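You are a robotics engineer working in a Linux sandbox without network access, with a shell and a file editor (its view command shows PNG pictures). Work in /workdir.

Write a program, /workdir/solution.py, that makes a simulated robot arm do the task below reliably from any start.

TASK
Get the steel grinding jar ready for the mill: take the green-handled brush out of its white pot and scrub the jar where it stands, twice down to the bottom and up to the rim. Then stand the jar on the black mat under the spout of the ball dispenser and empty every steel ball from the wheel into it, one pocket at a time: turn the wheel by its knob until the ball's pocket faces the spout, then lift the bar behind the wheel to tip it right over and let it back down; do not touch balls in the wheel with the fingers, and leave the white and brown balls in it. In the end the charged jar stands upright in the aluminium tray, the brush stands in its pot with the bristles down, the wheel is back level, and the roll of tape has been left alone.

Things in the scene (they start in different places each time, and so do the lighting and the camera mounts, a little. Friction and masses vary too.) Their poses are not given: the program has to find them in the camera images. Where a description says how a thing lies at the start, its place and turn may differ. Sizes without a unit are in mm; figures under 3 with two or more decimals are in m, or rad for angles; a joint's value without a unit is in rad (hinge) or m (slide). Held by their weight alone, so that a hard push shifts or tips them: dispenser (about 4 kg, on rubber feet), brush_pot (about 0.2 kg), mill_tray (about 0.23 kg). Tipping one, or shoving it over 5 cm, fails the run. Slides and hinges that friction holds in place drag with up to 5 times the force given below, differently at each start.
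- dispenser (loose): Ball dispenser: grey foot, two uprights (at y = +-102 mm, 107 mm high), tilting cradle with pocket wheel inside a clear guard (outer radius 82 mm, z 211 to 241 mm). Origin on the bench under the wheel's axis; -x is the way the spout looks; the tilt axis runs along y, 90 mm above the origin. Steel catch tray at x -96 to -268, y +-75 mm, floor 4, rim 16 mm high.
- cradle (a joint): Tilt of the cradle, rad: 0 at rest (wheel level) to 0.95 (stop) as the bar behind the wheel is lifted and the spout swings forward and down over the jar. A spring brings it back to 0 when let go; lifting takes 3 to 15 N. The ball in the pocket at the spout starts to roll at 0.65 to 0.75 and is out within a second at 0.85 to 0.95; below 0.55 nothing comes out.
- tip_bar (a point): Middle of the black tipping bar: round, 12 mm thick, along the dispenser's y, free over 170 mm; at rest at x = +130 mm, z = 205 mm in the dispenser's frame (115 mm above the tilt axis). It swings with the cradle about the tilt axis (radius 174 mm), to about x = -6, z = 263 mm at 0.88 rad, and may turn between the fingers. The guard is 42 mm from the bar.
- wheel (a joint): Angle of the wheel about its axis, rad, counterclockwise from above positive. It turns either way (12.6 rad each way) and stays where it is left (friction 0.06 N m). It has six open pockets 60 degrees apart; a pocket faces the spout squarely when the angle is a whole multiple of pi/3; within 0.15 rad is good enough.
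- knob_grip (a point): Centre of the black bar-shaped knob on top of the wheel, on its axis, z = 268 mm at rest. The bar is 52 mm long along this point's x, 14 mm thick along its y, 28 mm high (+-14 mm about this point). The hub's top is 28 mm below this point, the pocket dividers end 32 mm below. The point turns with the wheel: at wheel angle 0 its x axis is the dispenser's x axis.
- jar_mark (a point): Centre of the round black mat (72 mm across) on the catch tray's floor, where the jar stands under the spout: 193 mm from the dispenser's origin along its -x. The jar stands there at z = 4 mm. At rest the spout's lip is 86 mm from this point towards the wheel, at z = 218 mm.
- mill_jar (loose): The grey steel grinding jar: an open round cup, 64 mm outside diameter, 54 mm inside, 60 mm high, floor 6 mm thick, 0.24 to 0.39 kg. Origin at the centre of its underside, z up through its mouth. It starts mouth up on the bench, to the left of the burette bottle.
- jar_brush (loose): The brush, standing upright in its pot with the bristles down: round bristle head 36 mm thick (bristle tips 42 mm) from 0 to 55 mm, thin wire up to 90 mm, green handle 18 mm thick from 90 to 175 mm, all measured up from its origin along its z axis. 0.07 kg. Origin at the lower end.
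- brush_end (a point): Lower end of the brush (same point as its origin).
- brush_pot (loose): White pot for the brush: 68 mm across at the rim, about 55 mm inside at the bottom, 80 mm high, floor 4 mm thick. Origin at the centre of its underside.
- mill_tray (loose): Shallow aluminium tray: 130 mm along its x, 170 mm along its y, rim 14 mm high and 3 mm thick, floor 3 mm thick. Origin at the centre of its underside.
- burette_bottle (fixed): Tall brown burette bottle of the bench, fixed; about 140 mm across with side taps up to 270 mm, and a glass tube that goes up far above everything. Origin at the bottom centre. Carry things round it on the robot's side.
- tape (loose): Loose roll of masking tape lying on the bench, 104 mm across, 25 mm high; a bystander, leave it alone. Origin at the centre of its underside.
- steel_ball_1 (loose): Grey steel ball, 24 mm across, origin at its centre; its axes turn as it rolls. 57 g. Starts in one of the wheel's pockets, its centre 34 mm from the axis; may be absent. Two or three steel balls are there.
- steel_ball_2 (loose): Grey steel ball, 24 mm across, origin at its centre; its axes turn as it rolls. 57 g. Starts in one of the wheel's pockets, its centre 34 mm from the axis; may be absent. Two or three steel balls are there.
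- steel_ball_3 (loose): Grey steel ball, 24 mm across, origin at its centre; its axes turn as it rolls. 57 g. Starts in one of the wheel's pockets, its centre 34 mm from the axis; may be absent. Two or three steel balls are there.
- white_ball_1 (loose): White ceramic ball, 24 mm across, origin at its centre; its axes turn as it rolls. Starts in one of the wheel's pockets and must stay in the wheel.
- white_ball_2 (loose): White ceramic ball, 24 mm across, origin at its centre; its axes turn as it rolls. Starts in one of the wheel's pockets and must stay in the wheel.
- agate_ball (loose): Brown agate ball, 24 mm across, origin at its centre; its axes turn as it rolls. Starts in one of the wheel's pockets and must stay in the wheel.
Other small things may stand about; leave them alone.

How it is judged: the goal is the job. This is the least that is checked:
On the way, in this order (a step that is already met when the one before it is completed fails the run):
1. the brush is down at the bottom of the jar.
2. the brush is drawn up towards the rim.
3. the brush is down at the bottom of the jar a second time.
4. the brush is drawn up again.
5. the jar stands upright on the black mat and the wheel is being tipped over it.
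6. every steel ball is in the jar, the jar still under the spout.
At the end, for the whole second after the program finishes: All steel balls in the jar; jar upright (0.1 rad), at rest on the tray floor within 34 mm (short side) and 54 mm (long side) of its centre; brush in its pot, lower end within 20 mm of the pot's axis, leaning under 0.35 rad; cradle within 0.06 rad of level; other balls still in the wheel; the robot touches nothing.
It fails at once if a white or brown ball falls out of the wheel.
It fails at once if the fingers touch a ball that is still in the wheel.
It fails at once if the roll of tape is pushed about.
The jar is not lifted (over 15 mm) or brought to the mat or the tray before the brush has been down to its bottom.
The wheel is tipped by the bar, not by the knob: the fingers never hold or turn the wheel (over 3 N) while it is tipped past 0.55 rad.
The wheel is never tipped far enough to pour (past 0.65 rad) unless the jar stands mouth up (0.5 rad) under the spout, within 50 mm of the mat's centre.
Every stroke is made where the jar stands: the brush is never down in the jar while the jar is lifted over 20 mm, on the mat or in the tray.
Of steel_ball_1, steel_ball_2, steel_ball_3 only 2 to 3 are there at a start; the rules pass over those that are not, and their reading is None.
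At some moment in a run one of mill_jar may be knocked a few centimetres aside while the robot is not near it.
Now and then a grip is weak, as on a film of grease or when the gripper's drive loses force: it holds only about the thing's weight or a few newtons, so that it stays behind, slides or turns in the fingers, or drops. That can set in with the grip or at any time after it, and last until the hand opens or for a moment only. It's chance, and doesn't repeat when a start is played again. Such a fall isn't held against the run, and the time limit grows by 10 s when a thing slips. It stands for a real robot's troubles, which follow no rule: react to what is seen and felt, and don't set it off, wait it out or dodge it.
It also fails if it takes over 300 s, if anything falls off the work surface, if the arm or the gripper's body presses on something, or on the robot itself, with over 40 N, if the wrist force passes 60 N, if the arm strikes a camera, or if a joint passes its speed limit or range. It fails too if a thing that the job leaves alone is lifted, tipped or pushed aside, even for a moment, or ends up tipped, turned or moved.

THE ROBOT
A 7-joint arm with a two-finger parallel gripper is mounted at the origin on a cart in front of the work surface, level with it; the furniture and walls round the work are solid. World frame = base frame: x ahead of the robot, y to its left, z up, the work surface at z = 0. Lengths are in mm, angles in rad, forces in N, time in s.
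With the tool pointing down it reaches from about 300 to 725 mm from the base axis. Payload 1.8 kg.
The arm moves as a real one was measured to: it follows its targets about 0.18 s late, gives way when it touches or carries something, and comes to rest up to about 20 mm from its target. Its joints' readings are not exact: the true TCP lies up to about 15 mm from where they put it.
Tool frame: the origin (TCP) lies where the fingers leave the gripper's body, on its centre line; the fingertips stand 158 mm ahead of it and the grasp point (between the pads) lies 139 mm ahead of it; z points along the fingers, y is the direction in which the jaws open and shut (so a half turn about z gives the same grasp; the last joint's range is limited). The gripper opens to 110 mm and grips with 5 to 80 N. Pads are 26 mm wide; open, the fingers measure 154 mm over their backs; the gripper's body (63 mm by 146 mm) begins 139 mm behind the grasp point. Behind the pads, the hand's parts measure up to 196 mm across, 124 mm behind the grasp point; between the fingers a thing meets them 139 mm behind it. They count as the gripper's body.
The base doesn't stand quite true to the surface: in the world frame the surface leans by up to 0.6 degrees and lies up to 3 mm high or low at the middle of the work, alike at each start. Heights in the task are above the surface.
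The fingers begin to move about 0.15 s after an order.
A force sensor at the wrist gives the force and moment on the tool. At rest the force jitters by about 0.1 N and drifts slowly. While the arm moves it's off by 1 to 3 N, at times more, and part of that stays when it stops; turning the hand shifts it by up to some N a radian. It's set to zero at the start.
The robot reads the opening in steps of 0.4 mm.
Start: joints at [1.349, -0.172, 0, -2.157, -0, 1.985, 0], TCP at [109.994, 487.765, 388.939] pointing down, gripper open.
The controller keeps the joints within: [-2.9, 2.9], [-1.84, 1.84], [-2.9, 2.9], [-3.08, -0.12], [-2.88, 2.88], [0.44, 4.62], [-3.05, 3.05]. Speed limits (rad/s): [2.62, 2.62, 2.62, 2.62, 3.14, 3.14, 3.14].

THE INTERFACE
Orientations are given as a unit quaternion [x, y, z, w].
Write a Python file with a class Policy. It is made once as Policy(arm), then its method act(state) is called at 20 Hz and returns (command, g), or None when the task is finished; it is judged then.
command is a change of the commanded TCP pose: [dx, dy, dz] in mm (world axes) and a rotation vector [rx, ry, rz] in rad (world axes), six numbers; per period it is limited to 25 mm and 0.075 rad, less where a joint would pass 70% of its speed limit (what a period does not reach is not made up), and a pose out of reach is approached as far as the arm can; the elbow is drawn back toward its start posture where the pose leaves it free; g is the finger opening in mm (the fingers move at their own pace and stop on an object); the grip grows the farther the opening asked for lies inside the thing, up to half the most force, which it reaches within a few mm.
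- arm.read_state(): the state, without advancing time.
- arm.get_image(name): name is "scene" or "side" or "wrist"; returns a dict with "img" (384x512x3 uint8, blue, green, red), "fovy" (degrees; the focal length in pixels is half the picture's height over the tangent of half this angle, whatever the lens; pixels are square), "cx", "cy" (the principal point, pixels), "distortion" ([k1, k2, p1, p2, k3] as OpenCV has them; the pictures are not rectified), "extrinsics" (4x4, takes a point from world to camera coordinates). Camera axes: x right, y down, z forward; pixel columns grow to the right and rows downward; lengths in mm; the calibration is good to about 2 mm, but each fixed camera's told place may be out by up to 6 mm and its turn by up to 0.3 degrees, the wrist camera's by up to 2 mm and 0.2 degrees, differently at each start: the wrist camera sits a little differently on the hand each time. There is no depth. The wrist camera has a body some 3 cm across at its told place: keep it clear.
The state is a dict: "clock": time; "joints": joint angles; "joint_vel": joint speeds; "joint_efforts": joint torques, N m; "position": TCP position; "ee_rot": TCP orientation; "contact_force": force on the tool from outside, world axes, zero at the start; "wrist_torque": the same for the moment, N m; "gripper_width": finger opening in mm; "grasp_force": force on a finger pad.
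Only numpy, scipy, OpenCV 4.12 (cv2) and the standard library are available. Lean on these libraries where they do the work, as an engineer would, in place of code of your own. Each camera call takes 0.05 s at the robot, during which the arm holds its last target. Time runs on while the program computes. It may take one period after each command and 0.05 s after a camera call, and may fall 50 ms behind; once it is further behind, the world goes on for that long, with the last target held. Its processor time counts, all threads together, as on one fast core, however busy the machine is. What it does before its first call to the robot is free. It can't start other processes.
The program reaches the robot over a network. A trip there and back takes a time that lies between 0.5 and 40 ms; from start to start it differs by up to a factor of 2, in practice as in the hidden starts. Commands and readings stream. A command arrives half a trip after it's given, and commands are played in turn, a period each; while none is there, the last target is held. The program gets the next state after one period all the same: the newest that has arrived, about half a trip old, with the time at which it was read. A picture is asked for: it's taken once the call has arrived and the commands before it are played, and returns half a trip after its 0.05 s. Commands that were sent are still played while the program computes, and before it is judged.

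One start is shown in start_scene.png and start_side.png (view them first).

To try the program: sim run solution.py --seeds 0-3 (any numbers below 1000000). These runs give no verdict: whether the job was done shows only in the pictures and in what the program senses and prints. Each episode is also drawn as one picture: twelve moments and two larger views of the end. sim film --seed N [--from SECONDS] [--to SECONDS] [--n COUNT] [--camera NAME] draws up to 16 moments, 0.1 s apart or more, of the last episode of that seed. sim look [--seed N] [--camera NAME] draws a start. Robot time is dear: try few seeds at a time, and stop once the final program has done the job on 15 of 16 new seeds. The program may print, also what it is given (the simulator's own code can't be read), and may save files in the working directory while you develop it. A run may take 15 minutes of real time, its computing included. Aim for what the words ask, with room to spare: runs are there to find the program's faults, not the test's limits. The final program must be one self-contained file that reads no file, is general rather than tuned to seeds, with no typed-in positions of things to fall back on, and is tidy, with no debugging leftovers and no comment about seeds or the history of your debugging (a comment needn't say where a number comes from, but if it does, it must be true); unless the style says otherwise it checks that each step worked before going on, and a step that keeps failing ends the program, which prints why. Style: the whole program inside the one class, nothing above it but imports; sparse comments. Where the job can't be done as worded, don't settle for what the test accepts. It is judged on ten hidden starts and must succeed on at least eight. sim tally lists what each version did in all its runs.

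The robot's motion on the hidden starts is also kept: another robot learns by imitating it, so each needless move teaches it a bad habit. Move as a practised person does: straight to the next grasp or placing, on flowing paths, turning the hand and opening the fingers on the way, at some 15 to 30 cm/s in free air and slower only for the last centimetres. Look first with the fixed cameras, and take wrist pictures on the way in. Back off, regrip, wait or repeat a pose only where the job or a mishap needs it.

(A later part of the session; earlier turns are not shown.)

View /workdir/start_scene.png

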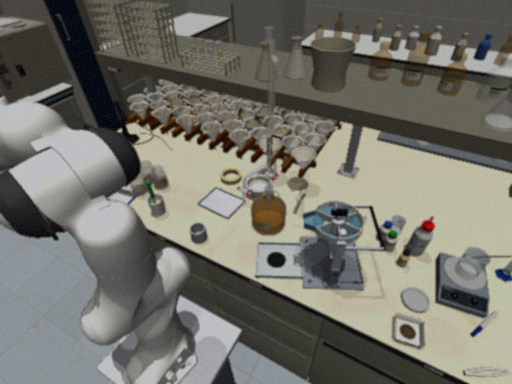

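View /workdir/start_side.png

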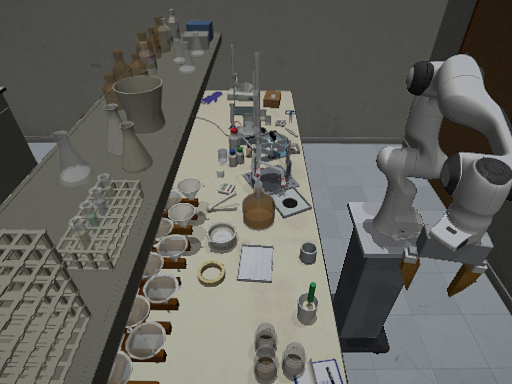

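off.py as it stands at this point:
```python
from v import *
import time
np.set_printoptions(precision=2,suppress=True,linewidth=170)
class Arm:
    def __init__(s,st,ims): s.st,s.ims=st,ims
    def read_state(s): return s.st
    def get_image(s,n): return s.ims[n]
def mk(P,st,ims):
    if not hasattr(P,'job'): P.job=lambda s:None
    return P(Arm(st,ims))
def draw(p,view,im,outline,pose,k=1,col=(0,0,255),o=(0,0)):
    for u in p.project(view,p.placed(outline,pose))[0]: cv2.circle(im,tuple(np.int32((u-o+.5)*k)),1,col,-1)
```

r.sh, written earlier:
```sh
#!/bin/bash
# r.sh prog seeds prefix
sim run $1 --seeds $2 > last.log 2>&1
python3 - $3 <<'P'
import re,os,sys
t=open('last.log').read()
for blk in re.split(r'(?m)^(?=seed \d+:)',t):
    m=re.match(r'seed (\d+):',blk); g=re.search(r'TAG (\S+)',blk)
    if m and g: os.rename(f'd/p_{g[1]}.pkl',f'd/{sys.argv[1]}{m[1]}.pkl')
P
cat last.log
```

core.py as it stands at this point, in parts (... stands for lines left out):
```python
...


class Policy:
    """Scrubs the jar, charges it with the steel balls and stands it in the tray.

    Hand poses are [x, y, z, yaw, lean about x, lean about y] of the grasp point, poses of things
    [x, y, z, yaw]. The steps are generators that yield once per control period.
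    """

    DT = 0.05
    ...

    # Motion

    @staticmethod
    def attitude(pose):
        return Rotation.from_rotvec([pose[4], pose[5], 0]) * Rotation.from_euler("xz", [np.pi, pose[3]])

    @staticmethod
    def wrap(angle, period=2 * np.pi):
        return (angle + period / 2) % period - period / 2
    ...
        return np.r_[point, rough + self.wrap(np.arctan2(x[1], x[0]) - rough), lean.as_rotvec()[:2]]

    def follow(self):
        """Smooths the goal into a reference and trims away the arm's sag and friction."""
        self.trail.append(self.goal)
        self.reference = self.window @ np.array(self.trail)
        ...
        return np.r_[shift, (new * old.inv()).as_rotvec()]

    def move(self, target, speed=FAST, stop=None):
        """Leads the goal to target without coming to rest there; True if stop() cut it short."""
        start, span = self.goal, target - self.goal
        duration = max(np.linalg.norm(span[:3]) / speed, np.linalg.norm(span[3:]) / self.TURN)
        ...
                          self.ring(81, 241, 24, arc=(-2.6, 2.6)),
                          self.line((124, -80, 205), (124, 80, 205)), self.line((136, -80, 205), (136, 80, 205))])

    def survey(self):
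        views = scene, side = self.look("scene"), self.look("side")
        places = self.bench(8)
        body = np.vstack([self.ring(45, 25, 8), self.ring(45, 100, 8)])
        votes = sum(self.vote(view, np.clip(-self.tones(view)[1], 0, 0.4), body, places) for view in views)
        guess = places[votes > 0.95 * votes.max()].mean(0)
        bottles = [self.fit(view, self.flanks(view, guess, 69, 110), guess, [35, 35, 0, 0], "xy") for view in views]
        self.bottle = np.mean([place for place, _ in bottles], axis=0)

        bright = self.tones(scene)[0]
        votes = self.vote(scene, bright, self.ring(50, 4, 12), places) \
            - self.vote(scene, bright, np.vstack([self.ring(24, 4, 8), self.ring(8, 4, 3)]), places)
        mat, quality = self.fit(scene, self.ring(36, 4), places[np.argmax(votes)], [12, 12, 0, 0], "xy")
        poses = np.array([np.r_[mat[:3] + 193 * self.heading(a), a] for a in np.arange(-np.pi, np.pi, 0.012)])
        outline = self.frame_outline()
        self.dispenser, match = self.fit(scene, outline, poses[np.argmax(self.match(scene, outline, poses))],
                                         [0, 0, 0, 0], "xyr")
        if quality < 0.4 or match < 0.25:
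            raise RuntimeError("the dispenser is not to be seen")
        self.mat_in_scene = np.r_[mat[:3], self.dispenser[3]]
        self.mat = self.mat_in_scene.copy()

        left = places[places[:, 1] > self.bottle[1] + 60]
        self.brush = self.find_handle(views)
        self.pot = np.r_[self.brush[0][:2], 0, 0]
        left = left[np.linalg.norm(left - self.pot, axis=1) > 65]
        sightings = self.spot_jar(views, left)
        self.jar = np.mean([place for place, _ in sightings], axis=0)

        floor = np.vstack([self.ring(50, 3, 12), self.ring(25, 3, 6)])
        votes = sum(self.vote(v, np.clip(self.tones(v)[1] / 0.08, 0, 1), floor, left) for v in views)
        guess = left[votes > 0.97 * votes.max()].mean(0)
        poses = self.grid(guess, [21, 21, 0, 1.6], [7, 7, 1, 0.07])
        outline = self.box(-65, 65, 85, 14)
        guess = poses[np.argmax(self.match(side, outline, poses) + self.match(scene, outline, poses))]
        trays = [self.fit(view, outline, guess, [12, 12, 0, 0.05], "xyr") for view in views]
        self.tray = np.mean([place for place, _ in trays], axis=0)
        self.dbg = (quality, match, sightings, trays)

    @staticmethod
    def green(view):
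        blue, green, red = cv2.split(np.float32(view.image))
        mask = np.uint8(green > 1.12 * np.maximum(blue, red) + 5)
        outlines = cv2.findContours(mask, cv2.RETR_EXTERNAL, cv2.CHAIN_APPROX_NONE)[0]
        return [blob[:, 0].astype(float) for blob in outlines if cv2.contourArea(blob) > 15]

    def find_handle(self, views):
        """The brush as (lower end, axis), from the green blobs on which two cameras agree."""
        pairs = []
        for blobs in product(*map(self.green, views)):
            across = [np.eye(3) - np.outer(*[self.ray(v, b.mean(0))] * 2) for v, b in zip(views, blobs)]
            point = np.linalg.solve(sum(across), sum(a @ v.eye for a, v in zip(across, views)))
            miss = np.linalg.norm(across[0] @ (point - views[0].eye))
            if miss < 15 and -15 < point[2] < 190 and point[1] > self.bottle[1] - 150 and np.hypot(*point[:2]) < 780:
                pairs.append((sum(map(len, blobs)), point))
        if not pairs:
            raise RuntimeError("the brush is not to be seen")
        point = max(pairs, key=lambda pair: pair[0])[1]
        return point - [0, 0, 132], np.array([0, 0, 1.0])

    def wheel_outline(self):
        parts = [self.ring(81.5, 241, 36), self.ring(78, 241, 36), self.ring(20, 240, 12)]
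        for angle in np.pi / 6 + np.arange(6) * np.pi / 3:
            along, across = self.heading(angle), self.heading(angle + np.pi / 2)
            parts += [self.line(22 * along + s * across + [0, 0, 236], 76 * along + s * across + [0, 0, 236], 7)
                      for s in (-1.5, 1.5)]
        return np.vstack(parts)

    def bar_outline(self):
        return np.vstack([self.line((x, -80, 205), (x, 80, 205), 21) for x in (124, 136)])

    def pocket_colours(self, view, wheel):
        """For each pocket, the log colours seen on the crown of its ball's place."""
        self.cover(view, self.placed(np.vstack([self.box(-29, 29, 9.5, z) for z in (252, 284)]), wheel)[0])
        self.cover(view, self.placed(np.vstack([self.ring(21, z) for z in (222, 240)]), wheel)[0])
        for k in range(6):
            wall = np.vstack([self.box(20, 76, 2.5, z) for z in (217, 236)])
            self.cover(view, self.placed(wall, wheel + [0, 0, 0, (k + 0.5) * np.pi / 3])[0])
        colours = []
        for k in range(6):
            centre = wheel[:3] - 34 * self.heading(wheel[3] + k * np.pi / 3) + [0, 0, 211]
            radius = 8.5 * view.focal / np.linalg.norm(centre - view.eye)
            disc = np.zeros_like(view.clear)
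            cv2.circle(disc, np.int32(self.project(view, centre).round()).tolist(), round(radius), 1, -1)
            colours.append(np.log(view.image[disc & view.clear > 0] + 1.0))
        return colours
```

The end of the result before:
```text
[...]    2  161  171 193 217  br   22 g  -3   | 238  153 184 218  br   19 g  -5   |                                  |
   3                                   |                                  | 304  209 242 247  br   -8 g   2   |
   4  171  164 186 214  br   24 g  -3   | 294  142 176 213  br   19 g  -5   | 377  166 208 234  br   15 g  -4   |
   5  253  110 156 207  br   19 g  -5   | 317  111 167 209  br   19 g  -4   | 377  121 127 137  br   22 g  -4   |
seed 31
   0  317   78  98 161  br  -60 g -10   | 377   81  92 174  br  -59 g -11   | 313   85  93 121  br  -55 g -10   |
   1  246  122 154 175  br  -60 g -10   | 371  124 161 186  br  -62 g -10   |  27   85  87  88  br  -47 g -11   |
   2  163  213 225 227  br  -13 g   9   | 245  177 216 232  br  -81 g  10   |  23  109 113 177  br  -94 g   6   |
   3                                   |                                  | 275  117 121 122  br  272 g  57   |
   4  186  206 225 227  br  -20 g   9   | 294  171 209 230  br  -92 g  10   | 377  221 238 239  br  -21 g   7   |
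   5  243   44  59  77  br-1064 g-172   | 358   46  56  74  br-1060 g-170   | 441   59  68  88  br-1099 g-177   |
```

```bash
cd /workdir; cat > solution.py <<'E'
from collections import deque
from itertools import permutations, product
from types import SimpleNamespace

import cv2
import numpy as np
from scipy.optimize import least_squares, minimize
from scipy.spatial.transform import Rotation


class Policy:
    """Scrubs the jar, charges it with the steel balls and stands it in the tray.

    Hand poses are [x, y, z, yaw, lean about x, lean about y] of the grasp point, places of things
    [x, y, z, yaw]. The steps of the job are generators that yield once per control period.
    """

    DT = 0.05
    GRASP_DEPTH = 139.0
    FAST, MEDIUM, SLOW, TURN = 240.0, 150.0, 70.0, 1.25
    UP = np.array([0, 0, 1.0, 0, 0, 0])
    HANDLE_GRIP, JAR_GRIP, KNOB_GRIP = 147.0, 39.0, 272.0
    JAR_OPEN, CARRY_HEIGHT = 92.0, 36.0
    POCKET = np.pi / 3
    BAR_RADIUS, BAR_REST, POUR = np.hypot(130, 115), np.arctan2(115, 130), 0.91
    # Balls [x, y, z, radius] that wrap the bottle and its tap, from the bottle's foot.
    BOTTLE = np.array([[0, 0, 50, 72], [0, 0, 100, 72], [0, 0, 250, 40], [0, 0, 330, 25], [-45, 22, 320, 10],
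                       [-88, 43, 304, 10], [-103, 53, 187, 6], [-100, 50, 215, 6], [-92, 62, 249, 16],
                       [-98, 28, 248, 24]], float)

    class Slip(Exception):
        """The thing in the hand is not where the grip should keep it."""

    def __init__(self, arm):
        self.arm = arm
        self.state = arm.read_state()
        self.opening, self.held = 110.0, None
        self.goal = self.reference = self.sent = self.hand()
        self.window = np.hanning(11)[1:-1] / np.hanning(11).sum()
        self.trail = deque([self.goal] * len(self.window), len(self.window))
        self.played = deque([self.goal] * 8, 8)
        self.trim = np.zeros(6)
        self.servo = np.eye(6)
        self.lifts = deque([0.0] * 8, 8)
        self.mount = None
        self.steps = self.job()

    def act(self, state):
        periods = round((state["clock"] - self.state["clock"]) / self.DT)
        self.played.extend([self.played[-1]] * max(periods - 1, 0) + [self.reference])
        self.state = state
        self.lifts.append(state["contact_force"][2])
        try:
            if self.held and abs(state["gripper_width"] - self.held) > 6:
                self.held = None
                self.steps.throw(self.Slip("it left the pads"))
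            else:
                next(self.steps)
        except StopIteration:
            return None
        except RuntimeError as reason:
            self.say(f"giving up: {reason}")
            return None
        return self.follow(), self.opening

    def say(self, text):
        print(f"{self.state['clock']:5.1f} s  {text}")

    # The job

    def job(self):
        self.survey()
        yield from self.persist("scrubbing the jar", self.scrub)
        yield from self.persist("standing the jar on the mat", self.jar_to_mat)
        yield from self.charge()
        yield from self.persist("standing the jar in the tray", self.jar_to_tray)
        yield from self.arrive(8)
        self.say("finished")

    def persist(self, name, step, tries=5):
        for _ in range(tries):
            try:
                return (yield from step())
            except self.Slip as reason:
                self.say(f"{name}: {reason}")
                self.halt(everywhere=True)
                self.held, self.servo = None, np.eye(6)
        raise RuntimeError(f"{name} failed {tries} times")

    # The brush

    def scrub(self):
        yield from self.take_brush()
        while self.strokes < 2:
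            yield from self.brush_into(self.jar, 6)
            top = self.goal + (54 if self.strokes == 0 else 70) * self.UP
            yield from self.move(top, 130)
            if self.strokes == 0:
                yield from self.arrive(6)
                yield from self.check_brush()
            self.strokes += 1
        yield from self.brush_into(self.pot, 4)
        yield from self.release(46)
        yield from self.move(self.backed(self.goal, 80), self.MEDIUM)
        self.brush = self.fit_handle([self.look("wrist")], self.pot[:3] + [0, 0, 4], np.array([0, 0, 1.0]))
        if self.brush is None or np.linalg.norm(self.brush[0][:2] - self.pot[:2]) > 22:
            raise self.Slip("the brush does not stand in its pot")

    def cup_under(self, point, within):
        return next((cup for cup in (self.pot, self.jar) if np.linalg.norm(point[:2] - cup[:2]) < within), None)

    def handle_grasp(self, yaw, pitch):
        end, axis = self.brush
        grasp = self.pose(end + self.HANDLE_GRIP * axis, yaw, pitch)
        if axis[2] < np.cos(0.1):
            grasp[4:] += Rotation.align_vectors(axis, [0, 0, 1])[0].as_rotvec()[:2]
        return grasp

    def take_brush(self):
        first = self.opening > 100
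        self.opening = 52.0
        if not first:
            yield from self.wait(0.3)
            yield from self.move(self.goal + max(0, 250 - self.goal[2]) * self.UP, self.MEDIUM)
            self.spot_brush(self.look("side"), anywhere=False)
        self.yaw, self.pitch = self.stance(self.jar, self.HANDLE_GRIP + np.array([6, 50, 95]), 18, self.obstacles())
        grasp = self.handle_grasp(self.yaw, self.pitch)
        yield from self.move(self.backed(grasp, 115))
        yield from self.move(self.backed(grasp, 72), 90)
        view = self.look("wrist")
        if first:
            pot, match = self.fit(view, np.vstack([self.ring(34, 80), self.ring(31, 80)]), self.pot, [35, 35, 10, 0], "xyz")
            self.say(f"DBG pot {pot - self.pot} {match:.2f}")
            if match > 0.2:
                shift = pot - self.pot
                self.pot, self.jar, self.bottle = pot, self.jar + shift, self.bottle + shift
                self.brush = (pot[:3] + [0, 0, 4], self.brush[1])
        seen = self.fit_handle([view] if first else [view, self.look("side")], *self.brush)
        if seen is None:
            raise self.Slip("the hand's camera does not find the brush")
        self.say(f"DBG brush {seen[0] - self.pot[:3]} {seen[1]}")
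        self.brush = seen
        grasp = self.handle_grasp(self.yaw, self.pitch)
        yield from self.move(self.backed(grasp, 55), self.SLOW)
        yield from self.move(grasp, 100)
        yield from self.arrive(5)
        yield from self.grip(18)
        hand = self.hand()
        turn = self.attitude(hand).inv()
        end, axis = turn.apply(self.brush[0] - hand[:3]), turn.apply(self.brush[1])
        end[1] = axis[1] = 0
        self.gripped = self.carried = (end, axis / np.linalg.norm(axis))
        self.slid = 0.0

    def brush_at(self, point):
        """The hand pose that holds the brush upright with its end at point."""
        end, axis = self.carried
        pose = self.pose(point, self.yaw, np.arctan2(-axis[0], -axis[2]))
        pose[:3] -= self.attitude(pose).apply(end)
        return pose

    def brush_end(self):
        hand = self.hand()
        return hand[:3] + self.attitude(hand).apply(self.carried[0])

    def check_brush(self):
        """Measures the brush in the hand; if it has slid, stands it back in the cup for a new grip."""
        view = self.look("wrist")
        end, axis = self.gripped
        seen = self.fit_handle([view], view.grasp + view.tool @ end, view.tool @ axis, in_hand=True)
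        if seen is None:
            raise self.Slip("the brush is not between the fingers")
        self.carried = ((seen[0] - view.grasp) @ view.tool, seen[1] @ view.tool)
        slid = (end - self.carried[0]) @ axis
        self.say(f"DBG in hand {self.carried[0]} {self.carried[1]} slid {slid:.1f}")
        if abs(slid) > 9 and self.cup_under(seen[0], 16) is not None:
            self.halt()
            yield from self.touch_down(self.hand() - (self.brush_end()[2] - 6 - self.pot[2]) * self.UP)
            raise self.Slip(f"the brush slid {slid:.0f} mm in the fingers")
        self.cover(view, self.brush_surface(*seen, [(22, 0), (22, 55), (10, 175)]))
        return view

    def brush_into(self, cup, floor):
        """Brings the brush over the cup unless it is in it, and lowers it to the cup's floor."""
        for _ in range(3):
            end = self.brush_end()
            if np.linalg.norm(end[:2] - cup[:2]) > 22:
                clear = self.pot[2] + 108
                yield from self.move(self.brush_at(np.r_[end[:2], clear]), self.MEDIUM)
                yield from self.check_brush()
                yield from self.move(self.brush_at(np.r_[end[:2], clear + 10]), self.MEDIUM)
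                yield from self.move(self.brush_at(np.r_[cup[:2], clear + 10]), 200)
                yield from self.aim_brush(cup)
            bottom = self.brush_at(cup[:3] + [0, 0, floor])
            touched = yield from self.touch_down(bottom)
            height = self.brush_end()[2] - cup[2] - floor
            self.say(f"DBG touched {touched} at {height:.1f} lateral {self.brush_end()[:2] - cup[:2]}")
            if height < 14:
                if not touched:
                    yield from self.check_brush()
                return
            self.say("the brush met the rim")
            yield from self.move(self.goal + 45 * self.UP, self.MEDIUM)
            yield from self.aim_brush(cup)
        raise RuntimeError("the brush does not go into its cup")

    def aim_brush(self, cup):
        rim = 60 if cup is self.jar else 80
        for _ in range(3):
            yield from self.move(self.brush_at(cup[:3] + [0, 0, rim + 30]), self.SLOW)
            yield from self.arrive(22)
            view = yield from self.check_brush()
            before = cup.copy()
            if cup is self.jar:
                self.locate_jar(view, "xy")
            if np.linalg.norm(cup - before) < 12:
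                break
        yield from self.move(self.brush_at(cup[:3] + [0, 0, rim + 16]), self.SLOW)
        yield from self.wait(1.0, lambda: np.linalg.norm(self.brush_end()[:2] - cup[:2]) < 4)

    # The jar

    def obstacles(self):
        pot = [[*self.pot[:2], z, radius] for z, radius in ((25, 36), (60, 38))]
        handle = [[*(self.brush[0] + along * self.brush[1]), 12] for along in (110, 140, 170)]
        spout = [[*self.on_dispenser(x, z, y), 8] for x, z in ((-105, 218), (-90, 240)) for y in (-25, 0, 25)]
        return np.vstack([self.BOTTLE + np.r_[self.bottle[:3], 0], spout, *([pot, handle] if self.strokes > 1 else [])])

    def stance(self, place, heights, opening, obstacles):
        """Yaw and pitch, near those wanted at the mat, with which the hand clears the obstacles over place."""
        # Finger, body, camera and wrist as boxes: centre and half size, from the grasp point.
        boxes = np.array([[0, opening / 2 + 12, -45, 15, 12, 64], [0, 0, -168, 32, max(73, opening / 2 + 43), 60],
                          [62, 0, -203, 30, 28, 28], [0, 0, -310, 50, 50, 85]])
        wanted = self.dispenser[3] + np.pi
        options = self.grid([wanted, 0.225], [1.0, 0.23], [0.1, 0.15]) - [0, 0.075]
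        options = options[np.abs(np.arctan2(place[1], place[0]) - options[:, 0]) < 2.7]
        options[:, 1] *= 1.5
        tools = self.attitude(np.array([self.pose(place, *option) for option in options])).as_matrix()
        points = np.vstack([obstacles[:, :3] - place[:3] - [0, 0, height] for height in heights]) @ tools
        points[..., 1] = np.abs(points[..., 1])
        gaps = np.linalg.norm(np.maximum(np.abs(points[:, :, None] - boxes[:, :3]) - boxes[:, 3:], 0), axis=-1)
        gaps = (gaps.min(2) - np.tile(obstacles[:, 3], len(heights))).min(1)
        best = np.argmin(np.abs(options[:, 0] - wanted) + 4 * options[:, 1] + 0.3 * np.maximum(20 - gaps, 0))
        self.say(f"DBG stance {options[best]} wanted {wanted:.2f} gap {gaps[best]:.0f}")
        return options[best]

    def locate_jar(self, view, free):
        """Updates the jar's place from the wrist picture or, if that fails, from the fixed cameras."""
        self.cover(view, self.placed(np.vstack([self.ring(37, 0), self.ring(37, 80)]), self.pot)[0])
        place, match = self.fit(view, self.jar_outline(view, self.jar), self.jar, [66, 66, 0, 0], "xy")
        if "z" in free:
            place, match = self.fit(view, self.jar_outline(view, place), place, [4, 4, 10, 0], free)
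        self.say(f"DBG jar {place - self.jar} {match:.2f}")
        if match > 0.17:
            self.jar[:] = place
            return True
        places = self.grid(self.jar, [120, 120, 0, 0], [6, 6, 1, 1])
        place, match = max(self.spot_jar([self.look("scene"), self.look("side")], places), key=lambda seen: seen[1])
        if match < 0.35:
            raise RuntimeError("no upright jar is to be seen")
        self.jar[:2] = place[:2]
        return False

    def take_jar(self):
        self.opening = self.JAR_OPEN
        if self.state["gripper_width"] < 70 and self.goal[2] < 120:
            yield from self.wait(0.3)
        for _ in range(4):
            self.yaw, self.pitch = self.stance(self.jar, self.JAR_GRIP + np.array([0, 35, 70]), self.JAR_OPEN,
                                               self.obstacles())
            grasp = self.pose(self.jar[:3] + [0, 0, self.JAR_GRIP], self.yaw, self.pitch)
            if self.goal[2] > 200:
                yield from self.move(self.backed(grasp, max(175, self.goal[2] - grasp[2] - 25)))
                yield from self.move(self.backed(grasp, 130), 200)
            yield from self.move(self.backed(grasp, 75), 110)
            yield from self.arrive(50)
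            before = self.jar.copy()
            if self.locate_jar(self.look("wrist"), "xyz") and np.linalg.norm((self.jar - before)[:2]) < 20:
                break
        else:
            raise RuntimeError("the hand's camera does not find the jar")
        grasp = self.pose(self.jar[:3] + [0, 0, self.JAR_GRIP], self.yaw, self.pitch)
        yield from self.move(self.backed(grasp, 55), self.SLOW)
        yield from self.move(grasp, 100)
        yield from self.arrive(5)
        unloaded = np.mean(self.lifts)
        yield from self.grip(64)
        hand = self.hand()
        self.gripped = self.carried = self.attitude(hand).inv().apply(self.jar[:3] - hand[:3]) * [1, 0, 1]
        self.unloaded = unloaded

    def jar_at(self, point, yaw):
        pose = self.pose(point, yaw, self.pitch)
        pose[:3] -= self.attitude(pose).apply(self.carried)
        return pose

    def check_jar(self):
        """Measures the jar in the hand; if it has slid, stands it down for a new grip."""
        view = self.look("wrist")
        expected = np.r_[view.grasp + view.tool @ self.gripped, 0]
        place, match = self.fit(view, self.jar_outline(view, expected), expected - [0, 0, 15, 0], [6, 6, 20, 0], "xyz")
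        self.say(f"DBG jar in hand {place - expected} {match:.2f}")
        if match < 0.17 or expected[2] - place[2] > 7:
            self.halt(everywhere=True)
            yield from self.touch_down(self.hand() - max(place[2] - self.jar[2], 0) * self.UP)
            self.jar[:2] = self.hand()[:2]
            raise self.Slip("the jar slid in the fingers")
        self.carried = (place[:3] - view.grasp) @ view.tool
        self.cover(view, self.placed(np.vstack([self.ring(34, -1), self.ring(34, 60)]), place)[0])
        return view

    def carry(self, route, yaw):
        """Lifts the jar a little and takes it along the route, looking whenever its weight is missed."""
        z = self.jar[2] + self.CARRY_HEIGHT
        yield from self.move(self.jar_at(np.r_[self.jar[:2], z], self.yaw), 110)
        yield from self.arrive(14)
        yield from self.check_jar()
        points = np.array([self.jar[:2], *route])
        covered = np.cumsum(np.linalg.norm(np.diff(points, axis=0), axis=1))
        looked = self.state["clock"]

        def light():
            return self.state["clock"] > looked + 0.5 and np.mean(self.lifts) > self.unloaded - 0.8
        for point, share in zip(points[1:], covered / max(covered[-1], 1)):
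            target = self.jar_at(np.r_[point, z], self.yaw + (yaw - self.yaw) * share)
            while (yield from self.move(target, 210, light)):
                self.say("DBG light")
                yield from self.check_jar()
                looked = self.state["clock"]
        self.yaw = yaw

    def lane(self, start, goal):
        """Waypoints that take the jar round the bottle's tap on the robot's side, and round the pot."""
        x, y = self.bottle[0] - 215, self.bottle[1] + 45
        low, high = sorted([start[1], goal[1]])
        route = [np.array([x, np.clip(y + side, low, high)]) for side in (-70, 85) if low < y + 85 and high > y - 70]
        route = [start[:2], *(route if start[1] < goal[1] else route[::-1]), goal[:2]]
        along = (route[-1] - route[-2]) / max(np.linalg.norm(route[-1] - route[-2]), 1)
        ahead = np.clip((self.pot[:2] - route[-2]) @ along, 0, np.linalg.norm(route[-1] - route[-2]))
        away = route[-2] + ahead * along - self.pot[:2]
        if np.linalg.norm(away) < 100:
            route.insert(-1, self.pot[:2] + 110 * away / np.linalg.norm(away))
        return route[1:]

    def stand_jar(self, place, outline, floor, free):
        """Refines place with the jar in hand over it, stands the jar there and lets go."""
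        yield from self.arrive(20)
        view = yield from self.check_jar()
        seen, match = self.fit(view, outline, np.r_[place[:2], self.jar[2] - self.jar_floor, place[3]], [30, 30, 0, 0], free)
        self.say(f"DBG target {seen - place} {match:.2f}")
        if match > 0.15:
            place[:] = seen
        bottom = self.jar_at(place[:3] + [0, 0, floor], self.yaw)
        yield from self.move(bottom + 20 * self.UP, self.SLOW)
        touched = yield from self.touch_down(bottom)
        self.say(f"DBG down {touched} {self.hand() - bottom}")
        self.jar[:3], self.jar_floor = place[:3] + [0, 0, floor], floor
        yield from self.release(self.JAR_OPEN)

    def jar_to_mat(self):
        yield from self.take_jar()
        near = np.linalg.norm((self.jar - self.mat)[:2]) < 90
        yield from self.carry([self.mat[:2]] if near else self.lane(self.jar, self.mat), self.dispenser[3] + np.pi)
        yield from self.stand_jar(self.mat, self.catch_outline(), 4, "xy")
        yield from self.move(self.pose(self.goal[:3] + [0, 0, 170], self.yaw))
        if not self.jar_on_mat():
            raise self.Slip("the jar is not in the middle of the mat")
        yield from self.move(self.pose(self.goal[:3] + [0, 0, 100], self.yaw))

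    def jar_on_mat(self):
        view = self.look("scene")
        centre = self.mat_in_scene + [0, 0, 4, 0]
        place, match = self.fit(view, self.jar_outline(view, centre), centre * [1, 1, 1, 0], [75, 75, 0, 0], "xy")
        offset = (place - centre)[:2]
        self.say(f"DBG on mat {offset} {match:.2f}")
        if match > 0.25:
            self.jar[:2] = self.mat[:2] + offset
        return match > 0.25 and np.linalg.norm(offset) < 8

    def jar_to_tray(self):
        yield from self.take_jar()
        yield from self.carry(self.lane(self.jar, self.tray), np.pi / 2)
        yield from self.stand_jar(self.tray, self.box(-64, 64, 84, 14, 18), 3, "xyr")
        yield from self.move(self.backed(self.goal, 90), self.MEDIUM)
        yield from self.arrive(25)
        self.locate_jar(self.look("wrist"), "xy")
        offset = Rotation.from_euler("z", -self.tray[3]).apply((self.jar - self.tray)[:3])
        self.say(f"DBG in tray {offset}")
        if abs(offset[0]) > 24 or abs(offset[1]) > 40:
            raise self.Slip("the jar is not well inside the tray")

    # The dispenser

    def on_dispenser(self, x, z, y=0):
        return self.placed(np.array([[x, y, z]]), self.dispenser)[0, 0]

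    def over(self, x, z, turn):
        return self.pose(self.on_dispenser(x, z), self.dispenser[3] + turn)

    def turn_now(self):
        return self.goal[3] - self.dispenser[3]

    def charge(self):
        self.angle, self.steel_tone, self.pours = None, None, np.zeros(6, int)
        self.colours = [[] for _ in range(6)]
        yield from self.move(self.over(-120, 350, self.turn_now()))
        yield from self.view_wheel(self.turn_now())
        for _ in range(16):
            kinds = self.pocket_kinds()
            self.say(f"pockets: {', '.join(kinds)}")
            steel = [k for k in range(6) if kinds[k] == "steel"]
            if not steel:
                if "unseen" not in kinds:
                    break
                yield from self.view_wheel(self.turn_now() - np.sign(self.turn_now()))
                continue
            pocket, grasp, spin, bar = self.plan(steel, self.angle, self.turn_now())
            if self.pours[pocket] > 2:
                raise RuntimeError("a steel ball does not leave its pocket")
            if spin and not (yield from self.spin_wheel(grasp, spin)):
                yield from self.view_wheel(self.turn_now())
                continue
            poured = yield from self.pour(pocket, bar)
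            rest = [k for k in steel if k != pocket or not poured]
            turn = self.plan(rest, self.angle, self.turn_now())[1] if rest else np.pi
            if not poured and not self.jar_on_mat():
                self.say("the jar has been moved off the mat")
                yield from self.move(self.over(-150, 340, np.pi))
                yield from self.persist("standing the jar on the mat", self.jar_to_mat)
                yield from self.move(self.over(-120, 350, self.turn_now()))
                turn = self.plan(rest, self.angle, self.turn_now())[1]
            yield from self.view_wheel(turn, leaving=not rest and "unseen" not in kinds)
        else:
            raise RuntimeError("the wheel is still not empty of steel balls")
        if kinds.count("white") != 2 or kinds.count("agate") != 1:
            raise RuntimeError("the white and brown balls are not all in the wheel")
        yield from self.move(self.over(-150, 335, np.pi))

    def plan(self, pockets, angle, turn):
        """First step of the order that turns the hand least: pocket, hand on the knob, spin, hand on the bar."""
        toward = np.arctan2(self.dispenser[1], self.dispenser[0]) - self.dispenser[3]

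        def search(order, angle, turn):
            if not order:
                return abs(turn - np.pi), None
            short = self.wrap(-order[0] * self.POCKET - angle)
            if abs(short) < 0.06:
                ways = [(None, 0)]
            else:
                ways = [(self.wrap(angle, np.pi) + half * np.pi, spin) for half in (-1, 0, 1)
                        for spin in (short, short - np.sign(short) * 2 * np.pi) if abs(spin) < 4.3]
                ways = [(grasp, spin) for grasp, spin in ways
                        if max(abs(toward - grasp), abs(toward - grasp - spin)) < 2.85]
            options = [(np.inf, None)]
            for grasp, spin in ways:
                start = turn if grasp is None else grasp
                bar = np.pi / 2 * (1 if start + spin > -0.3 else -1)
                cost = abs(start - turn) + 1.2 * abs(spin) + abs(bar - start - spin)
                options.append((cost + search(order[1:], angle + spin, bar)[0],
                                (order[0], bar if grasp is None else grasp, spin, bar)))
            return min(options, key=lambda option: option[0])
        return min((search(order, angle, turn) for order in permutations(pockets)), key=lambda option: option[0])[1]

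    def view_wheel(self, turn, leaving=False):
        self.opening = self.JAR_OPEN
        yield from self.move(self.over(0, 345, turn), 200)
        if leaving:
            yield from self.move(self.over(-50, 340, turn), self.MEDIUM)
        else:
            yield from self.move(self.over(0, 315, turn), self.SLOW)
            yield from self.arrive(25, turned=0.3)
        for _ in range(3):
            if self.read_wheel(self.look("wrist")):
                return
            yield from self.move(self.over(0, 345, turn), self.MEDIUM)
            yield from self.arrive(5)
        raise RuntimeError("the wheel is not to be seen level")

    def read_wheel(self, view, balls=True):
        first = self.angle is None
        guess = self.dispenser + [0, 0, 0, 0 if first else self.angle]
        if first:
            guess = self.fit(view, self.wheel_outline(), guess + np.r_[self.mat[:3] - self.mat_in_scene[:3], 0],
                             [18, 18, 0, self.POCKET / 2], "xy")[0]
        wheel, match = self.fit(view, self.wheel_outline(), guess, [6, 6, 10, 0.05 if first else 0.45], "xyzr")
        self.say(f"DBG wheel {wheel - guess} {wheel[3] - self.dispenser[3]:.3f} {match:.2f}")
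        if match < 0.2:
            return False
        if first:
            options = wheel + np.outer([-1, 0, 1], [0, 0, 0, self.POCKET])
            darkness = self.vote(view, view.image.max(2), self.box(-22, 22, 2, 280), options)
            wheel = options[np.argmin(darkness)]
        self.dispenser[:3], self.angle = wheel[:3], wheel[3] - self.dispenser[3]
        if balls:
            self.sample_pockets(view, wheel)
        return True

    def sample_pockets(self, view, wheel):
        """Collects the blueness of the unclipped pixels where each pocket's ball would be."""
        self.cover(view, self.placed(np.vstack([self.box(-29, 29, 9.5, z) for z in (252, 284)]), wheel)[0])
        self.cover(view, self.placed(np.vstack([self.ring(21, z) for z in (222, 240)]), wheel)[0])
        wall = np.vstack([self.box(20, 76, 2.5, z) for z in (217, 236)])
        for k in range(6):
            self.cover(view, self.placed(wall, wheel + [0, 0, 0, (k + 0.5) * self.POCKET])[0])
        ceiling = 0.9 * np.percentile(view.image[::3, ::3], 99.9, axis=(0, 1))
        for k in range(6):
            centre = wheel[:3] - 34 * self.heading(wheel[3] + k * self.POCKET) + [0, 0, 211]
            radius = 9 * view.focal / np.linalg.norm(centre - view.eye)
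            disc = np.zeros_like(view.clear)
            cv2.circle(disc, np.int32(self.project(view, centre).round()).tolist(), round(radius), 1, -1)
            pixels = view.image[disc & view.clear > 0] + 1.0
            if len(pixels) > radius ** 2:
                tones = np.log(pixels[:, 0] / pixels[:, 2])
                self.colours[k].extend(np.where((pixels < ceiling).all(1), tones, np.nan))

    def pocket_kinds(self):
        """Shadows upset brightness but not hue: the steel is bluer than the ceramic, the floor far bluer."""
        kinds, greys = [], {}
        for k, colours in enumerate(self.colours):
            if not colours:
                kinds.append("unseen")
            elif np.isnan(colours).mean() > 0.75:
                kinds.append("white")
            else:
                tone = np.nanmedian(colours)
                kinds.append("empty" if tone > 0.14 else "agate" if tone < -0.28 else "white")
                if kinds[k] == "white":
                    greys[k] = tone
        self.say(f"DBG greys { {k: round(1000 * t) for k, t in greys.items()} }")
        if self.steel_tone is None:
            if kinds.count("unseen") > 1 or not greys:
                return ["unseen"] * 6
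            self.steel_tone = max(greys.values())
        for k in sorted(greys, key=greys.get, reverse=True):
            whites = kinds.count("white") + sum(kind == "unseen" and not self.pours[i] for i, kind in enumerate(kinds))
            if greys[k] > self.steel_tone - 0.025 and whites > 2 or kinds.count("white") > 2:
                kinds[k] = "steel"
        return kinds

    def spin_wheel(self, grasp, spin):
        self.opening = 56.0
        yield from self.move(self.over(0, 305, grasp), self.SLOW)
        yield from self.move(self.over(0, self.KNOB_GRIP, grasp), 100)
        yield from self.arrive(4, turned=0.08)
        start, before, done = self.hand()[3], self.angle, True
        try:
            self.servo = np.diag([0, 0, 0, 1, 0, 0])
            yield from self.grip(14)
            yield from self.move(self.goal + [0, 0, 0, spin, 0, 0])
            yield from self.arrive(np.inf, turned=0.025)
        except self.Slip as reason:
            self.say(f"turning the wheel: {reason}")
            self.halt(everywhere=True)
            done = False
        self.angle = before + self.hand()[3] - start
        yield from self.release(64)
        yield from self.move(self.over(0, 318, self.turn_now()), self.MEDIUM)
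        return done

    def tilt(self):
        reach = (self.hand() - self.bar_grasp)[:3] @ self.heading(self.dispenser[3])
        return np.arccos(np.clip((130 + reach) / self.BAR_RADIUS, -1, 1)) - self.BAR_REST

    def swing(self, start, end, rate):
        along = self.heading(self.dispenser[3])
        for angle in self.BAR_REST + np.linspace(start, end, round(abs(end - start) / rate / self.DT) + 2)[1:]:
            offset = self.BAR_RADIUS * (np.cos(angle) * along + [0, 0, np.sin(angle)]) - 130 * along - [0, 0, 115]
            self.goal = self.bar_grasp + np.r_[offset, 0, 0, 0]
            now = self.BAR_REST + self.tilt()
            tangent = np.r_[-np.sin(now) * along + [0, 0, np.cos(now)], 0, 0, 0]
            self.servo = np.outer(tangent, tangent) + np.diag([0, 0, 0, 1, 1, 1])
            yield

    def pour(self, pocket, turn):
        """Tips the wheel by its bar; False if a check on the way forbade it."""
        yield from self.move(self.over(95, 322, turn), 200)
        view = self.look("wrist")
        self.opening = 36.0
        if not self.read_wheel(view) or abs(self.wrap(self.angle + pocket * self.POCKET)) > 0.1 \
                or self.pocket_kinds()[pocket] != "steel" or not self.jar_on_mat():
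            return False
        yield from self.move(self.over(130, 292, turn), self.MEDIUM)
        yield from self.move(self.over(130, 262, turn), self.SLOW)
        place, match = self.fit(self.look("wrist"), self.bar_outline(), self.dispenser, [8, 8, 0, 0], "xy")
        x = 130 + ((place - self.dispenser)[:3] @ self.heading(self.dispenser[3]) if match > 0.25 else 0)
        self.say(f"DBG bar {x:.1f} {match:.2f}")
        yield from self.move(self.over(x, 204, turn), 90)
        yield from self.arrive(4)
        poured = False
        try:
            self.servo = np.diag([0, 0, 0, 1, 1, 1])
            yield from self.grip(12)
            self.bar_grasp = np.r_[self.hand()[:3], self.goal[3:]]
            self.trim[:3] += self.goal[:3] - self.bar_grasp[:3]
            self.rebase(self.bar_grasp)
            yield from self.swing(0, 0.55, 0.9)
            top = 0.55
            if self.jar_on_mat():
                top, poured = self.POUR, True
                self.pours[pocket] += 1
                self.colours[pocket] = []
                yield from self.swing(0.55, top, 0.9)
                yield from self.wait(1.5, lambda: self.tilt() > 0.86)
                yield from self.wait(0.8)
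                self.say(f"DBG tilt {self.tilt():.3f}")
            yield from self.swing(top, 0.15, 0.9)
            yield from self.swing(0.15, 0.01, 0.5)
            yield from self.wait(1.0, lambda: self.tilt() < 0.04)
        except self.Slip as reason:
            self.say(f"tipping the wheel: {reason}")
            self.halt(everywhere=True)
        yield from self.release(36)
        yield from self.move(self.goal + max(self.dispenser[2] + 300 - self.goal[2], 40) * self.UP, 200)
        self.opening = self.JAR_OPEN
        yield from self.move(self.over(100, 335, self.turn_now()), 200)
        return poured

    # Motion

    @staticmethod
    def attitude(pose):
        zero = 0 * pose[..., 3]
        return Rotation.from_rotvec(np.stack([pose[..., 4], pose[..., 5], zero], -1)) \
            * Rotation.from_euler("xz", np.stack([zero + np.pi, pose[..., 3]], -1))

    @staticmethod
    def wrap(angle, period=2 * np.pi):
        return (angle + period / 2) % period - period / 2

    @staticmethod
    def heading(angle):
        return np.array([np.cos(angle), np.sin(angle), 0])

    @staticmethod
    def pose(point, yaw, pitch=0.0):
        """Fingers down at point; pitch leans the hand towards its camera's side."""
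        return np.r_[point[:3], yaw, -pitch * np.sin(yaw), pitch * np.cos(yaw)]

    def backed(self, pose, distance):
        return pose - np.r_[self.attitude(pose).apply([0, 0, distance]), 0, 0, 0]

    def hand(self):
        turn = Rotation.from_quat(self.state["ee_rot"])
        axis = turn.apply([0, 0, 1])
        lean = Rotation.align_vectors(axis, [0, 0, -1])[0]
        x = (lean.inv() * turn).apply([1, 0, 0])
        point = self.state["position"] + self.GRASP_DEPTH * axis
        rough = np.arctan2(point[1], point[0]) - self.state["joints"][6]
        return np.r_[point, rough + self.wrap(np.arctan2(x[1], x[0]) - rough), lean.as_rotvec()[:2]]

    def follow(self):
        """Smooths the goal into a reference and trims away the arm's sag and friction."""
        self.trail.append(self.goal)
        self.reference = self.window @ np.array(self.trail)
        expected = np.average(list(self.played)[:6], axis=0, weights=[1, 4, 5, 5, 4, 2])
        error = self.servo @ (expected - self.hand())
        limit = np.array([35, 35, 35, 0.1, 0.1, 0.1])
        self.trim = np.clip(self.trim + 3.0 * self.DT * error, -limit, limit)
        step = self.reference + self.trim + 0.5 * error - self.sent
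        step /= max(1, np.linalg.norm(step[:3]) / 20, np.linalg.norm(step[3:]) / 0.072)
        old, new = self.attitude(self.sent), self.attitude(self.sent + step)
        self.sent = self.sent + step
        shift = step[:3] - self.GRASP_DEPTH * (new.apply([0, 0, 1]) - old.apply([0, 0, 1]))
        return np.r_[shift, (new * old.inv()).as_rotvec()]

    def move(self, target, speed=FAST, stop=None):
        """Leads the goal to target without coming to rest there; True if stop() cut it short."""
        start, span = self.goal, target - self.goal
        duration = max(np.linalg.norm(span[:3]) / speed, np.linalg.norm(span[3:]) / self.TURN)
        count = max(1, round(duration / self.DT))
        for i in range(1, count + 1):
            if stop and stop():
                return True
            self.goal = start + span * i / count
            yield
        return False

    def wait(self, seconds, stop=None):
        end = self.state["clock"] + seconds
        while self.state["clock"] < end - 0.01:
            if stop and stop():
                return True
            yield
        return False

    def arrive(self, within, turned=0.05):
        def there():
            error = self.hand() - self.goal
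            return np.linalg.norm(error[:3]) < within and abs(error[3]) < turned
        yield from self.wait(1.5, there)

    def rebase(self, pose):
        self.goal = self.reference = pose
        self.trail.extend([pose] * self.trail.maxlen)
        self.played.extend([pose] * self.played.maxlen)

    def halt(self, everywhere=False):
        """Stops the hand at its present height, or in every direction."""
        self.rebase(self.hand() if everywhere else self.reference + (self.hand() - self.reference) * self.UP)

    def touch_down(self, target):
        """Lowers the hand towards target and a little beyond; True if what it holds met something."""
        free = np.mean(self.lifts)

        def pressed():
            return min(self.lifts[-1], self.lifts[-2]) > free + 3.5
        touched = False
        if self.goal[2] > target[2] + 14:
            touched = yield from self.move(target + 12 * self.UP, 100, pressed)
        touched = touched or (yield from self.move(target - 12 * self.UP, 40, pressed)) \
            or (yield from self.wait(0.6, pressed))
        self.halt()
        return touched

    def grip(self, size):
        self.opening = size - 11.0
        widths = deque([np.inf] * 2, 2)

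        def closed():
            widths.append(self.state["gripper_width"])
            return self.state["grasp_force"] > 12 and abs(widths[0] - widths[1]) < 0.5
        yield from self.wait(0.9, closed)
        if abs(self.state["gripper_width"] - size) > 5:
            raise self.Slip(f"the fingers closed to {self.state['gripper_width']:.0f} mm, not {size} mm")
        self.held = size

    def release(self, opening):
        self.held, self.opening = None, float(opening)
        width = self.state["gripper_width"]
        yield from self.wait(0.6, lambda: self.state["gripper_width"] > min(width + 8, opening - 3))
        self.servo = np.eye(6)

    # Vision

    def look(self, name):
        shot = self.arm.get_image(name)
        image, matrix = shot["img"], np.array(shot["extrinsics"])
        view = SimpleNamespace(
            name=name, image=image, turn=matrix[:3, :3], eye=np.linalg.inv(matrix)[:3, 3], edges=None,
            focal=image.shape[0] / 2 / np.tan(np.radians(shot["fovy"]) / 2),
            centre=np.array([shot["cx"], shot["cy"]]), lens=np.array(shot["distortion"], float),
            clear=np.ones(image.shape[:2], np.uint8))
        if name == "wrist":
            if self.mount is None:
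                hand = self.hand()
                self.mount = view.turn @ self.attitude(hand).as_matrix(), view.turn @ (hand[:3] - view.eye)
            view.tool, view.grasp = view.turn.T @ self.mount[0], view.eye + self.mount[1] @ view.turn
            fingers = cv2.inRange(cv2.cvtColor(image, cv2.COLOR_BGR2HSV), (10, 140, 20), (26, 255, 255))
            fingers = cv2.morphologyEx(fingers, cv2.MORPH_OPEN, np.ones((5, 5)))
            view.clear[cv2.dilate(fingers, np.ones((7, 7))) > 0] = 0
        return view

E
python3 - <<'E'
c=open('core.py').read()
a=c.index("    @staticmethod\n    def project");b=c.index("    def survey")
w=c[c.index("    def wheel_outline"):c.index("    def pocket_colours")]
open('solution.py','a').write(c[a:b]+w+'''    def survey(self):
        self.look("wrist")
        views = scene, side = self.look("scene"), self.look("side")
        places = self.bench(8)
        body = np.vstack([self.ring(45, 25, 8), self.ring(45, 100, 8)])
        votes = sum(self.vote(view, np.clip(-self.tones(view)[1], 0, 0.4), body, places) for view in views)
        guess = places[votes > 0.95 * votes.max()].mean(0)
        self.bottle = self.agree("burette bottle", [
            self.fit(view, self.flanks(view, guess, 69, 110), guess, [35, 35, 0, 0], "xy") for view in views])

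        bright = self.tones(scene)[0]
        votes = self.vote(scene, bright, self.ring(50, 4, 12), places) \\
            - self.vote(scene, bright, np.vstack([self.ring(24, 4, 8), self.ring(8, 4, 3)]), places)
        mat = self.agree("mat", [self.fit(scene, self.ring(36, 4), places[np.argmax(votes)], [12, 12, 0, 0], "xy")])
        poses = np.array([np.r_[mat[:3] + 193 * self.heading(a), a] for a in np.arange(-np.pi, np.pi, 0.012)])
        outline = self.frame_outline()
        guess = poses[np.argmax(self.match(scene, outline, poses))]
        self.dispenser = self.agree("dispenser", [self.fit(scene, outline, guess, [0, 0, 0, 0], "xyr")])
        self.mat_in_scene = np.r_[mat[:3], self.dispenser[3]]
        self.mat = self.mat_in_scene.copy()

        self.spot_brush(side, anywhere=True)
        self.pot = np.r_[self.brush[0][:2], 0, 0]
        left = places[(places[:, 1] > self.bottle[1]) & (np.linalg.norm(places - self.pot, axis=1) > 65)]
        self.jar = self.agree("jar", self.spot_jar(views, left))

        floor = np.vstack([self.ring(50, 3, 12), self.ring(25, 3, 6)])
        left = left[left[:, 1] > self.bottle[1] + 100]
        votes = sum(self.vote(view, np.clip(self.tones(view)[1] / 0.08, 0, 1), floor, left) for view in views)
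        poses = self.grid(left[votes > 0.97 * votes.max()].mean(0), [21, 21, 0, 1.6], [7, 7, 1, 0.07])
        outline = self.box(-65, 65, 85, 14)
        guess = poses[np.argmax(self.match(side, outline, poses) + self.match(scene, outline, poses))]
        self.tray = self.agree("tray", [self.fit(view, outline, guess, [12, 12, 0, 0.05], "xyr") for view in views])
        self.strokes, self.jar_floor = 0, 0

    @staticmethod
    def agree(name, sightings):
        places = [place for place, match in sightings if match > 0.3]
        if not places:
            raise RuntimeError(f"the {name} is not to be seen")
        return np.mean(places, axis=0)

    @staticmethod
    def green_blobs(view):
        blue, green, red = cv2.split(np.float32(view.image))
        mask = np.uint8(green > 1.2 * np.maximum(blue, red) + 4)
        outlines = cv2.findContours(mask, cv2.RETR_EXTERNAL, cv2.CHAIN_APPROX_NONE)[0]
        return [blob[:, 0].astype(float) for blob in outlines if cv2.contourArea(blob) > 15]

    def spot_brush(self, view, anywhere):
        """Takes the largest green blob that fits a standing brush for its handle."""
        for blob in sorted(self.green_blobs(view), key=len, reverse=True):
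            ray = self.ray(view, blob.mean(0))
            middle = view.eye + ray * (136 - view.eye[2]) / ray[2]
            cup = middle if anywhere else self.cup_under(middle, 60)
            if cup is not None and middle[1] > self.bottle[1] and np.hypot(*middle[:2]) < 760:
                end = np.r_[cup[:2], 4 if anywhere else cup[2] + 5]
                self.brush = (end, (middle - end) / np.linalg.norm(middle - end))
                return
        raise RuntimeError("no standing brush is to be seen")

    def brush_surface(self, end, axis, sections):
        across = np.cross(axis, [0.3, 1, 0])
        across /= np.linalg.norm(across)
        frame = np.array([across, np.cross(axis, across), axis])
        return end + np.vstack([self.ring(radius, along, 24)[:, :3] for radius, along in sections]) @ frame

    def fit_handle(self, views, end, axis, in_hand=False):
        """The brush as (lower end, axis) whose handle has the same extent as the green in the pictures."""
        directions = self.ring(1, 0, 16)[:, :2].T
        extents = []
        for view in views:
            middle = end + 132 * axis
            reach = 50 * view.focal / np.linalg.norm(middle - view.eye)
            blobs = [blob for blob in self.green_blobs(view)
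                     if np.linalg.norm(blob - self.project(view, middle), axis=1).min() < reach]
            if blobs:
                extents.append((view, (np.vstack(blobs) @ directions).max(0) + 0.4))
            elif view.name == "wrist":
                return None
        across = views[0].tool[:, 1] - (views[0].tool[:, 1] @ axis) * axis
        frame = np.array([np.cross(across, axis), across, axis])
        pivot, freedom = (self.HANDLE_GRIP, [1.0, 1.0, 30, 0.01, 0.2]) if in_hand else (0, [8, 8, 2, 0.1, 0.1])

        def brush(x):
            x = x * freedom
            new = Rotation.from_rotvec(x[3:] @ frame[:2]).apply(axis)
            return end + pivot * (axis - new) + x[:3] @ frame, new

        def misfit(x):
            surface, rows = self.brush_surface(*brush(x), [(9, 90), (9, 175)]), [x]
            for view, extent in extents:
                miss = (self.project(view, surface) @ directions).max(0) - extent
                rows.append(miss if view.name == "wrist" else miss - 0.85 * directions.T @ (directions @ miss) / 8)
            return np.concatenate(rows)
        return brush(least_squares(misfit, np.zeros(5), loss="soft_l1", max_nfev=15, ftol=1e-3).x)
''')
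E
cat > go.sh <<'E'
#!/bin/bash
cat solution.py wrap.py > dev.py; sed -i 's/^_P=Policy/_P=Policy; np.set_printoptions(precision=2,suppress=True)/' dev.py
./r.sh dev.py $1 c
E
chmod +x go.sh
python3 - <<'E'
from off import *
from solution import Policy
for s in range(24):
    p=mk(Policy,*L(s));t=time.process_time();p.survey()
    print(s,p.pot[:2],p.jar[:2],p.tray,end=' ');p.stance(p.jar,p.HANDLE_GRIP+np.array([6,50,95]),18,p.obstacles());p.strokes=2;p.stance(p.jar,39+np.array([0,35,70]),92,p.obstacles())
print(p.grid([0, 0.225], [0, 0.23], [0.1, 0.15]) - [0, 0.075])
E
```

```text
0 [360.4  303.52] [419.35 222.86] [533.43 389.72   0.     0.04]   0.0 s  DBG stance [1.6 0. ] wanted 1.60 gap 142
  0.0 s  DBG stance [1.6 0. ] wanted 1.60 gap 29
1 [432.59 438.64] [400.8  209.68] [624.28 356.7    0.     0.03]   0.0 s  DBG stance [2.07 0.  ] wanted 2.07 gap 154
  0.0 s  DBG stance [2.07 0.  ] wanted 2.07 gap 137
2 [422.12 333.43] [430.67  86.76] [583.98 347.28   0.     0.14]   0.0 s  DBG stance [1.98 0.  ] wanted 1.88 gap 22
  0.0 s  DBG stance [1.88 0.23] wanted 1.88 gap 45
3 [372.14 371.95] [505.17 174.54] [610.55 350.61   0.     0.06]   0.0 s  DBG stance [2.01 0.  ] wanted 2.01 gap 80
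  0.0 s  DBG stance [2.01 0.  ] wanted 2.01 gap 66
4 [407.72 418.28] [436.82 166.22] [608.46 363.78   0.    -0.04]   0.0 s  DBG stance [1.66 0.  ] wanted 1.66 gap 88
  0.0 s  DBG stance [1.66 0.  ] wanted 1.66 gap 70
5 [399.44 377.3 ] [394.65 183.2 ] [577.   345.98   0.    -0.07]   0.0 s  DBG stance [1.93 0.  ] wanted 1.93 gap 130
  0.0 s  DBG stance [1.93 0.  ] wanted 1.93 gap 95
6 [415.79 378.09] [404.46 159.72] [605.11 393.76   0.     0.16]   0.0 s  DBG stance [1.95 0.  ] wanted 1.95 gap 102
  0.0 s  DBG stance [1.95 0.  ] wanted 1.95 gap 85
7 [403.67 355.74] [406.04 180.19] [627.46 347.38   0.    -0.01]   0.0 s  DBG stance [1.91 0.  ] wanted 1.91 gap 121
  0.0 s  DBG stance [1.91 0.  ] wanted 1.91 gap 77
8 [385.44 297.03] [442.92 156.71] [611.42 281.71   0.     0.21]   0.0 s  DBG stance [2.05 0.  ] wanted 2.05 gap 93
  0.0 s  DBG stance [2.05 0.  ] wanted 2.05 gap 59
9 [376.67 316.02] [487.16  87.89] [609.45 311.62   0.     0.11]   0.0 s  DBG stance [1.65 0.23] wanted 2.05 gap 18
  0.0 s  DBG stance [2.05 0.23] wanted 2.05 gap 27
10 [432.17 374.34] [431.11  94.43] [624.37 333.84   0.    -0.05]   0.0 s  DBG stance [1.89 0.  ] wanted 1.89 gap 27
  0.0 s  DBG stance [2.29 0.  ] wanted 1.89 gap 21
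11 [406.12 388.87] [436.27  86.62] [564.89 212.26   0.    -0.12]   0.0 s  DBG stance [1.86 0.  ] wanted 1.86 gap 25
  0.0 s  DBG stance [1.86 0.23] wanted 1.86 gap 53
12 [439.5  484.23] [385.82 253.74] [587.02 357.57   0.    -0.08]   0.0 s  DBG stance [1.91 0.  ] wanted 1.91 gap 200
  0.0 s  DBG stance [1.91 0.  ] wanted 1.91 gap 140
13 [389.78 312.58] [410.32 133.95] [585.65 385.38   0.    -0.01]   0.0 s  DBG stance [1.93 0.  ] wanted 1.93 gap 78
  0.0 s  DBG stance [1.93 0.  ] wanted 1.93 gap 61
14 [456.06 381.04] [442.9   24.84] [572.07 291.52   0.    -0.13]   0.0 s  DBG stance [2.66 0.23] wanted 2.06 gap 10
  0.0 s  DBG stance [2.66 0.23] wanted 2.06 gap 22
15 [359.29 353.06] [473.89 169.47] [634.38 310.04   0.    -0.03]   0.0 s  DBG stance [1.96 0.  ] wanted 1.96 gap 86
  0.0 s  DBG stance [1.96 0.  ] wanted 1.96 gap 69
16 [396.36 333.74] [441.71 181.96] [611.02 315.33   0.    -0.17]   0.0 s  DBG stance [1.93 0.  ] wanted 1.93 gap 113
  0.0 s  DBG stance [1.93 0.  ] wanted 1.93 gap 65
17 [421.73 334.74] [379.1  216.87] [587.61 179.82   0.    -0.14]   0.0 s  DBG stance [1.95 0.  ] wanted 1.95 gap 169
  0.0 s  DBG stance [1.95 0.  ] wanted 1.95 gap 42
18 [416.66 278.35] [480.13 119.38] [572.31 306.27   0.    -0.13]   0.0 s  DBG stance [1.87 0.  ] wanted 1.87 gap 38
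  0.0 s  DBG stance [1.87 0.  ] wanted 1.87 gap 22
19 [395.3  347.78] [423.24 242.53] [614.06 313.96   0.     0.13]   0.0 s  DBG stance [1.83 0.  ] wanted 1.83 gap 172
  0.0 s  DBG stance [1.83 0.  ] wanted 1.83 gap 31
20 [403.42 325.91] [462.48  80.91] [577.73 333.92   0.     0.12]   0.0 s  DBG stance [2.   0.23] wanted 2.00 gap 30
  0.0 s  DBG stance [2.   0.23] wanted 2.00 gap 43
21 [371.21 311.81] [421.16 193.6 ] [555.78 267.06   0.     0.18]   0.0 s  DBG stance [1.89 0.  ] wanted 1.89 gap 125
  0.0 s  DBG stance [1.89 0.  ] wanted 1.89 gap 42
22 [391.45 478.08] [414.97 127.44] [553.67 190.92   0.     0.18]   0.0 s  DBG stance [2. 0.] wanted 2.00 gap 70
  0.0 s  DBG stance [2. 0.] wanted 2.00 gap 53
23 [389.18 446.21] [439.25 213.52] [605.56 365.11   0.    -0.02]   0.0 s  DBG stance [1.88 0.  ] wanted 1.88 gap 143
  0.0 s  DBG stance [1.88 0.  ] wanted 1.88 gap 125
[[0.   0.  ]
 [0.   0.15]
 [0.   0.3 ]]
```

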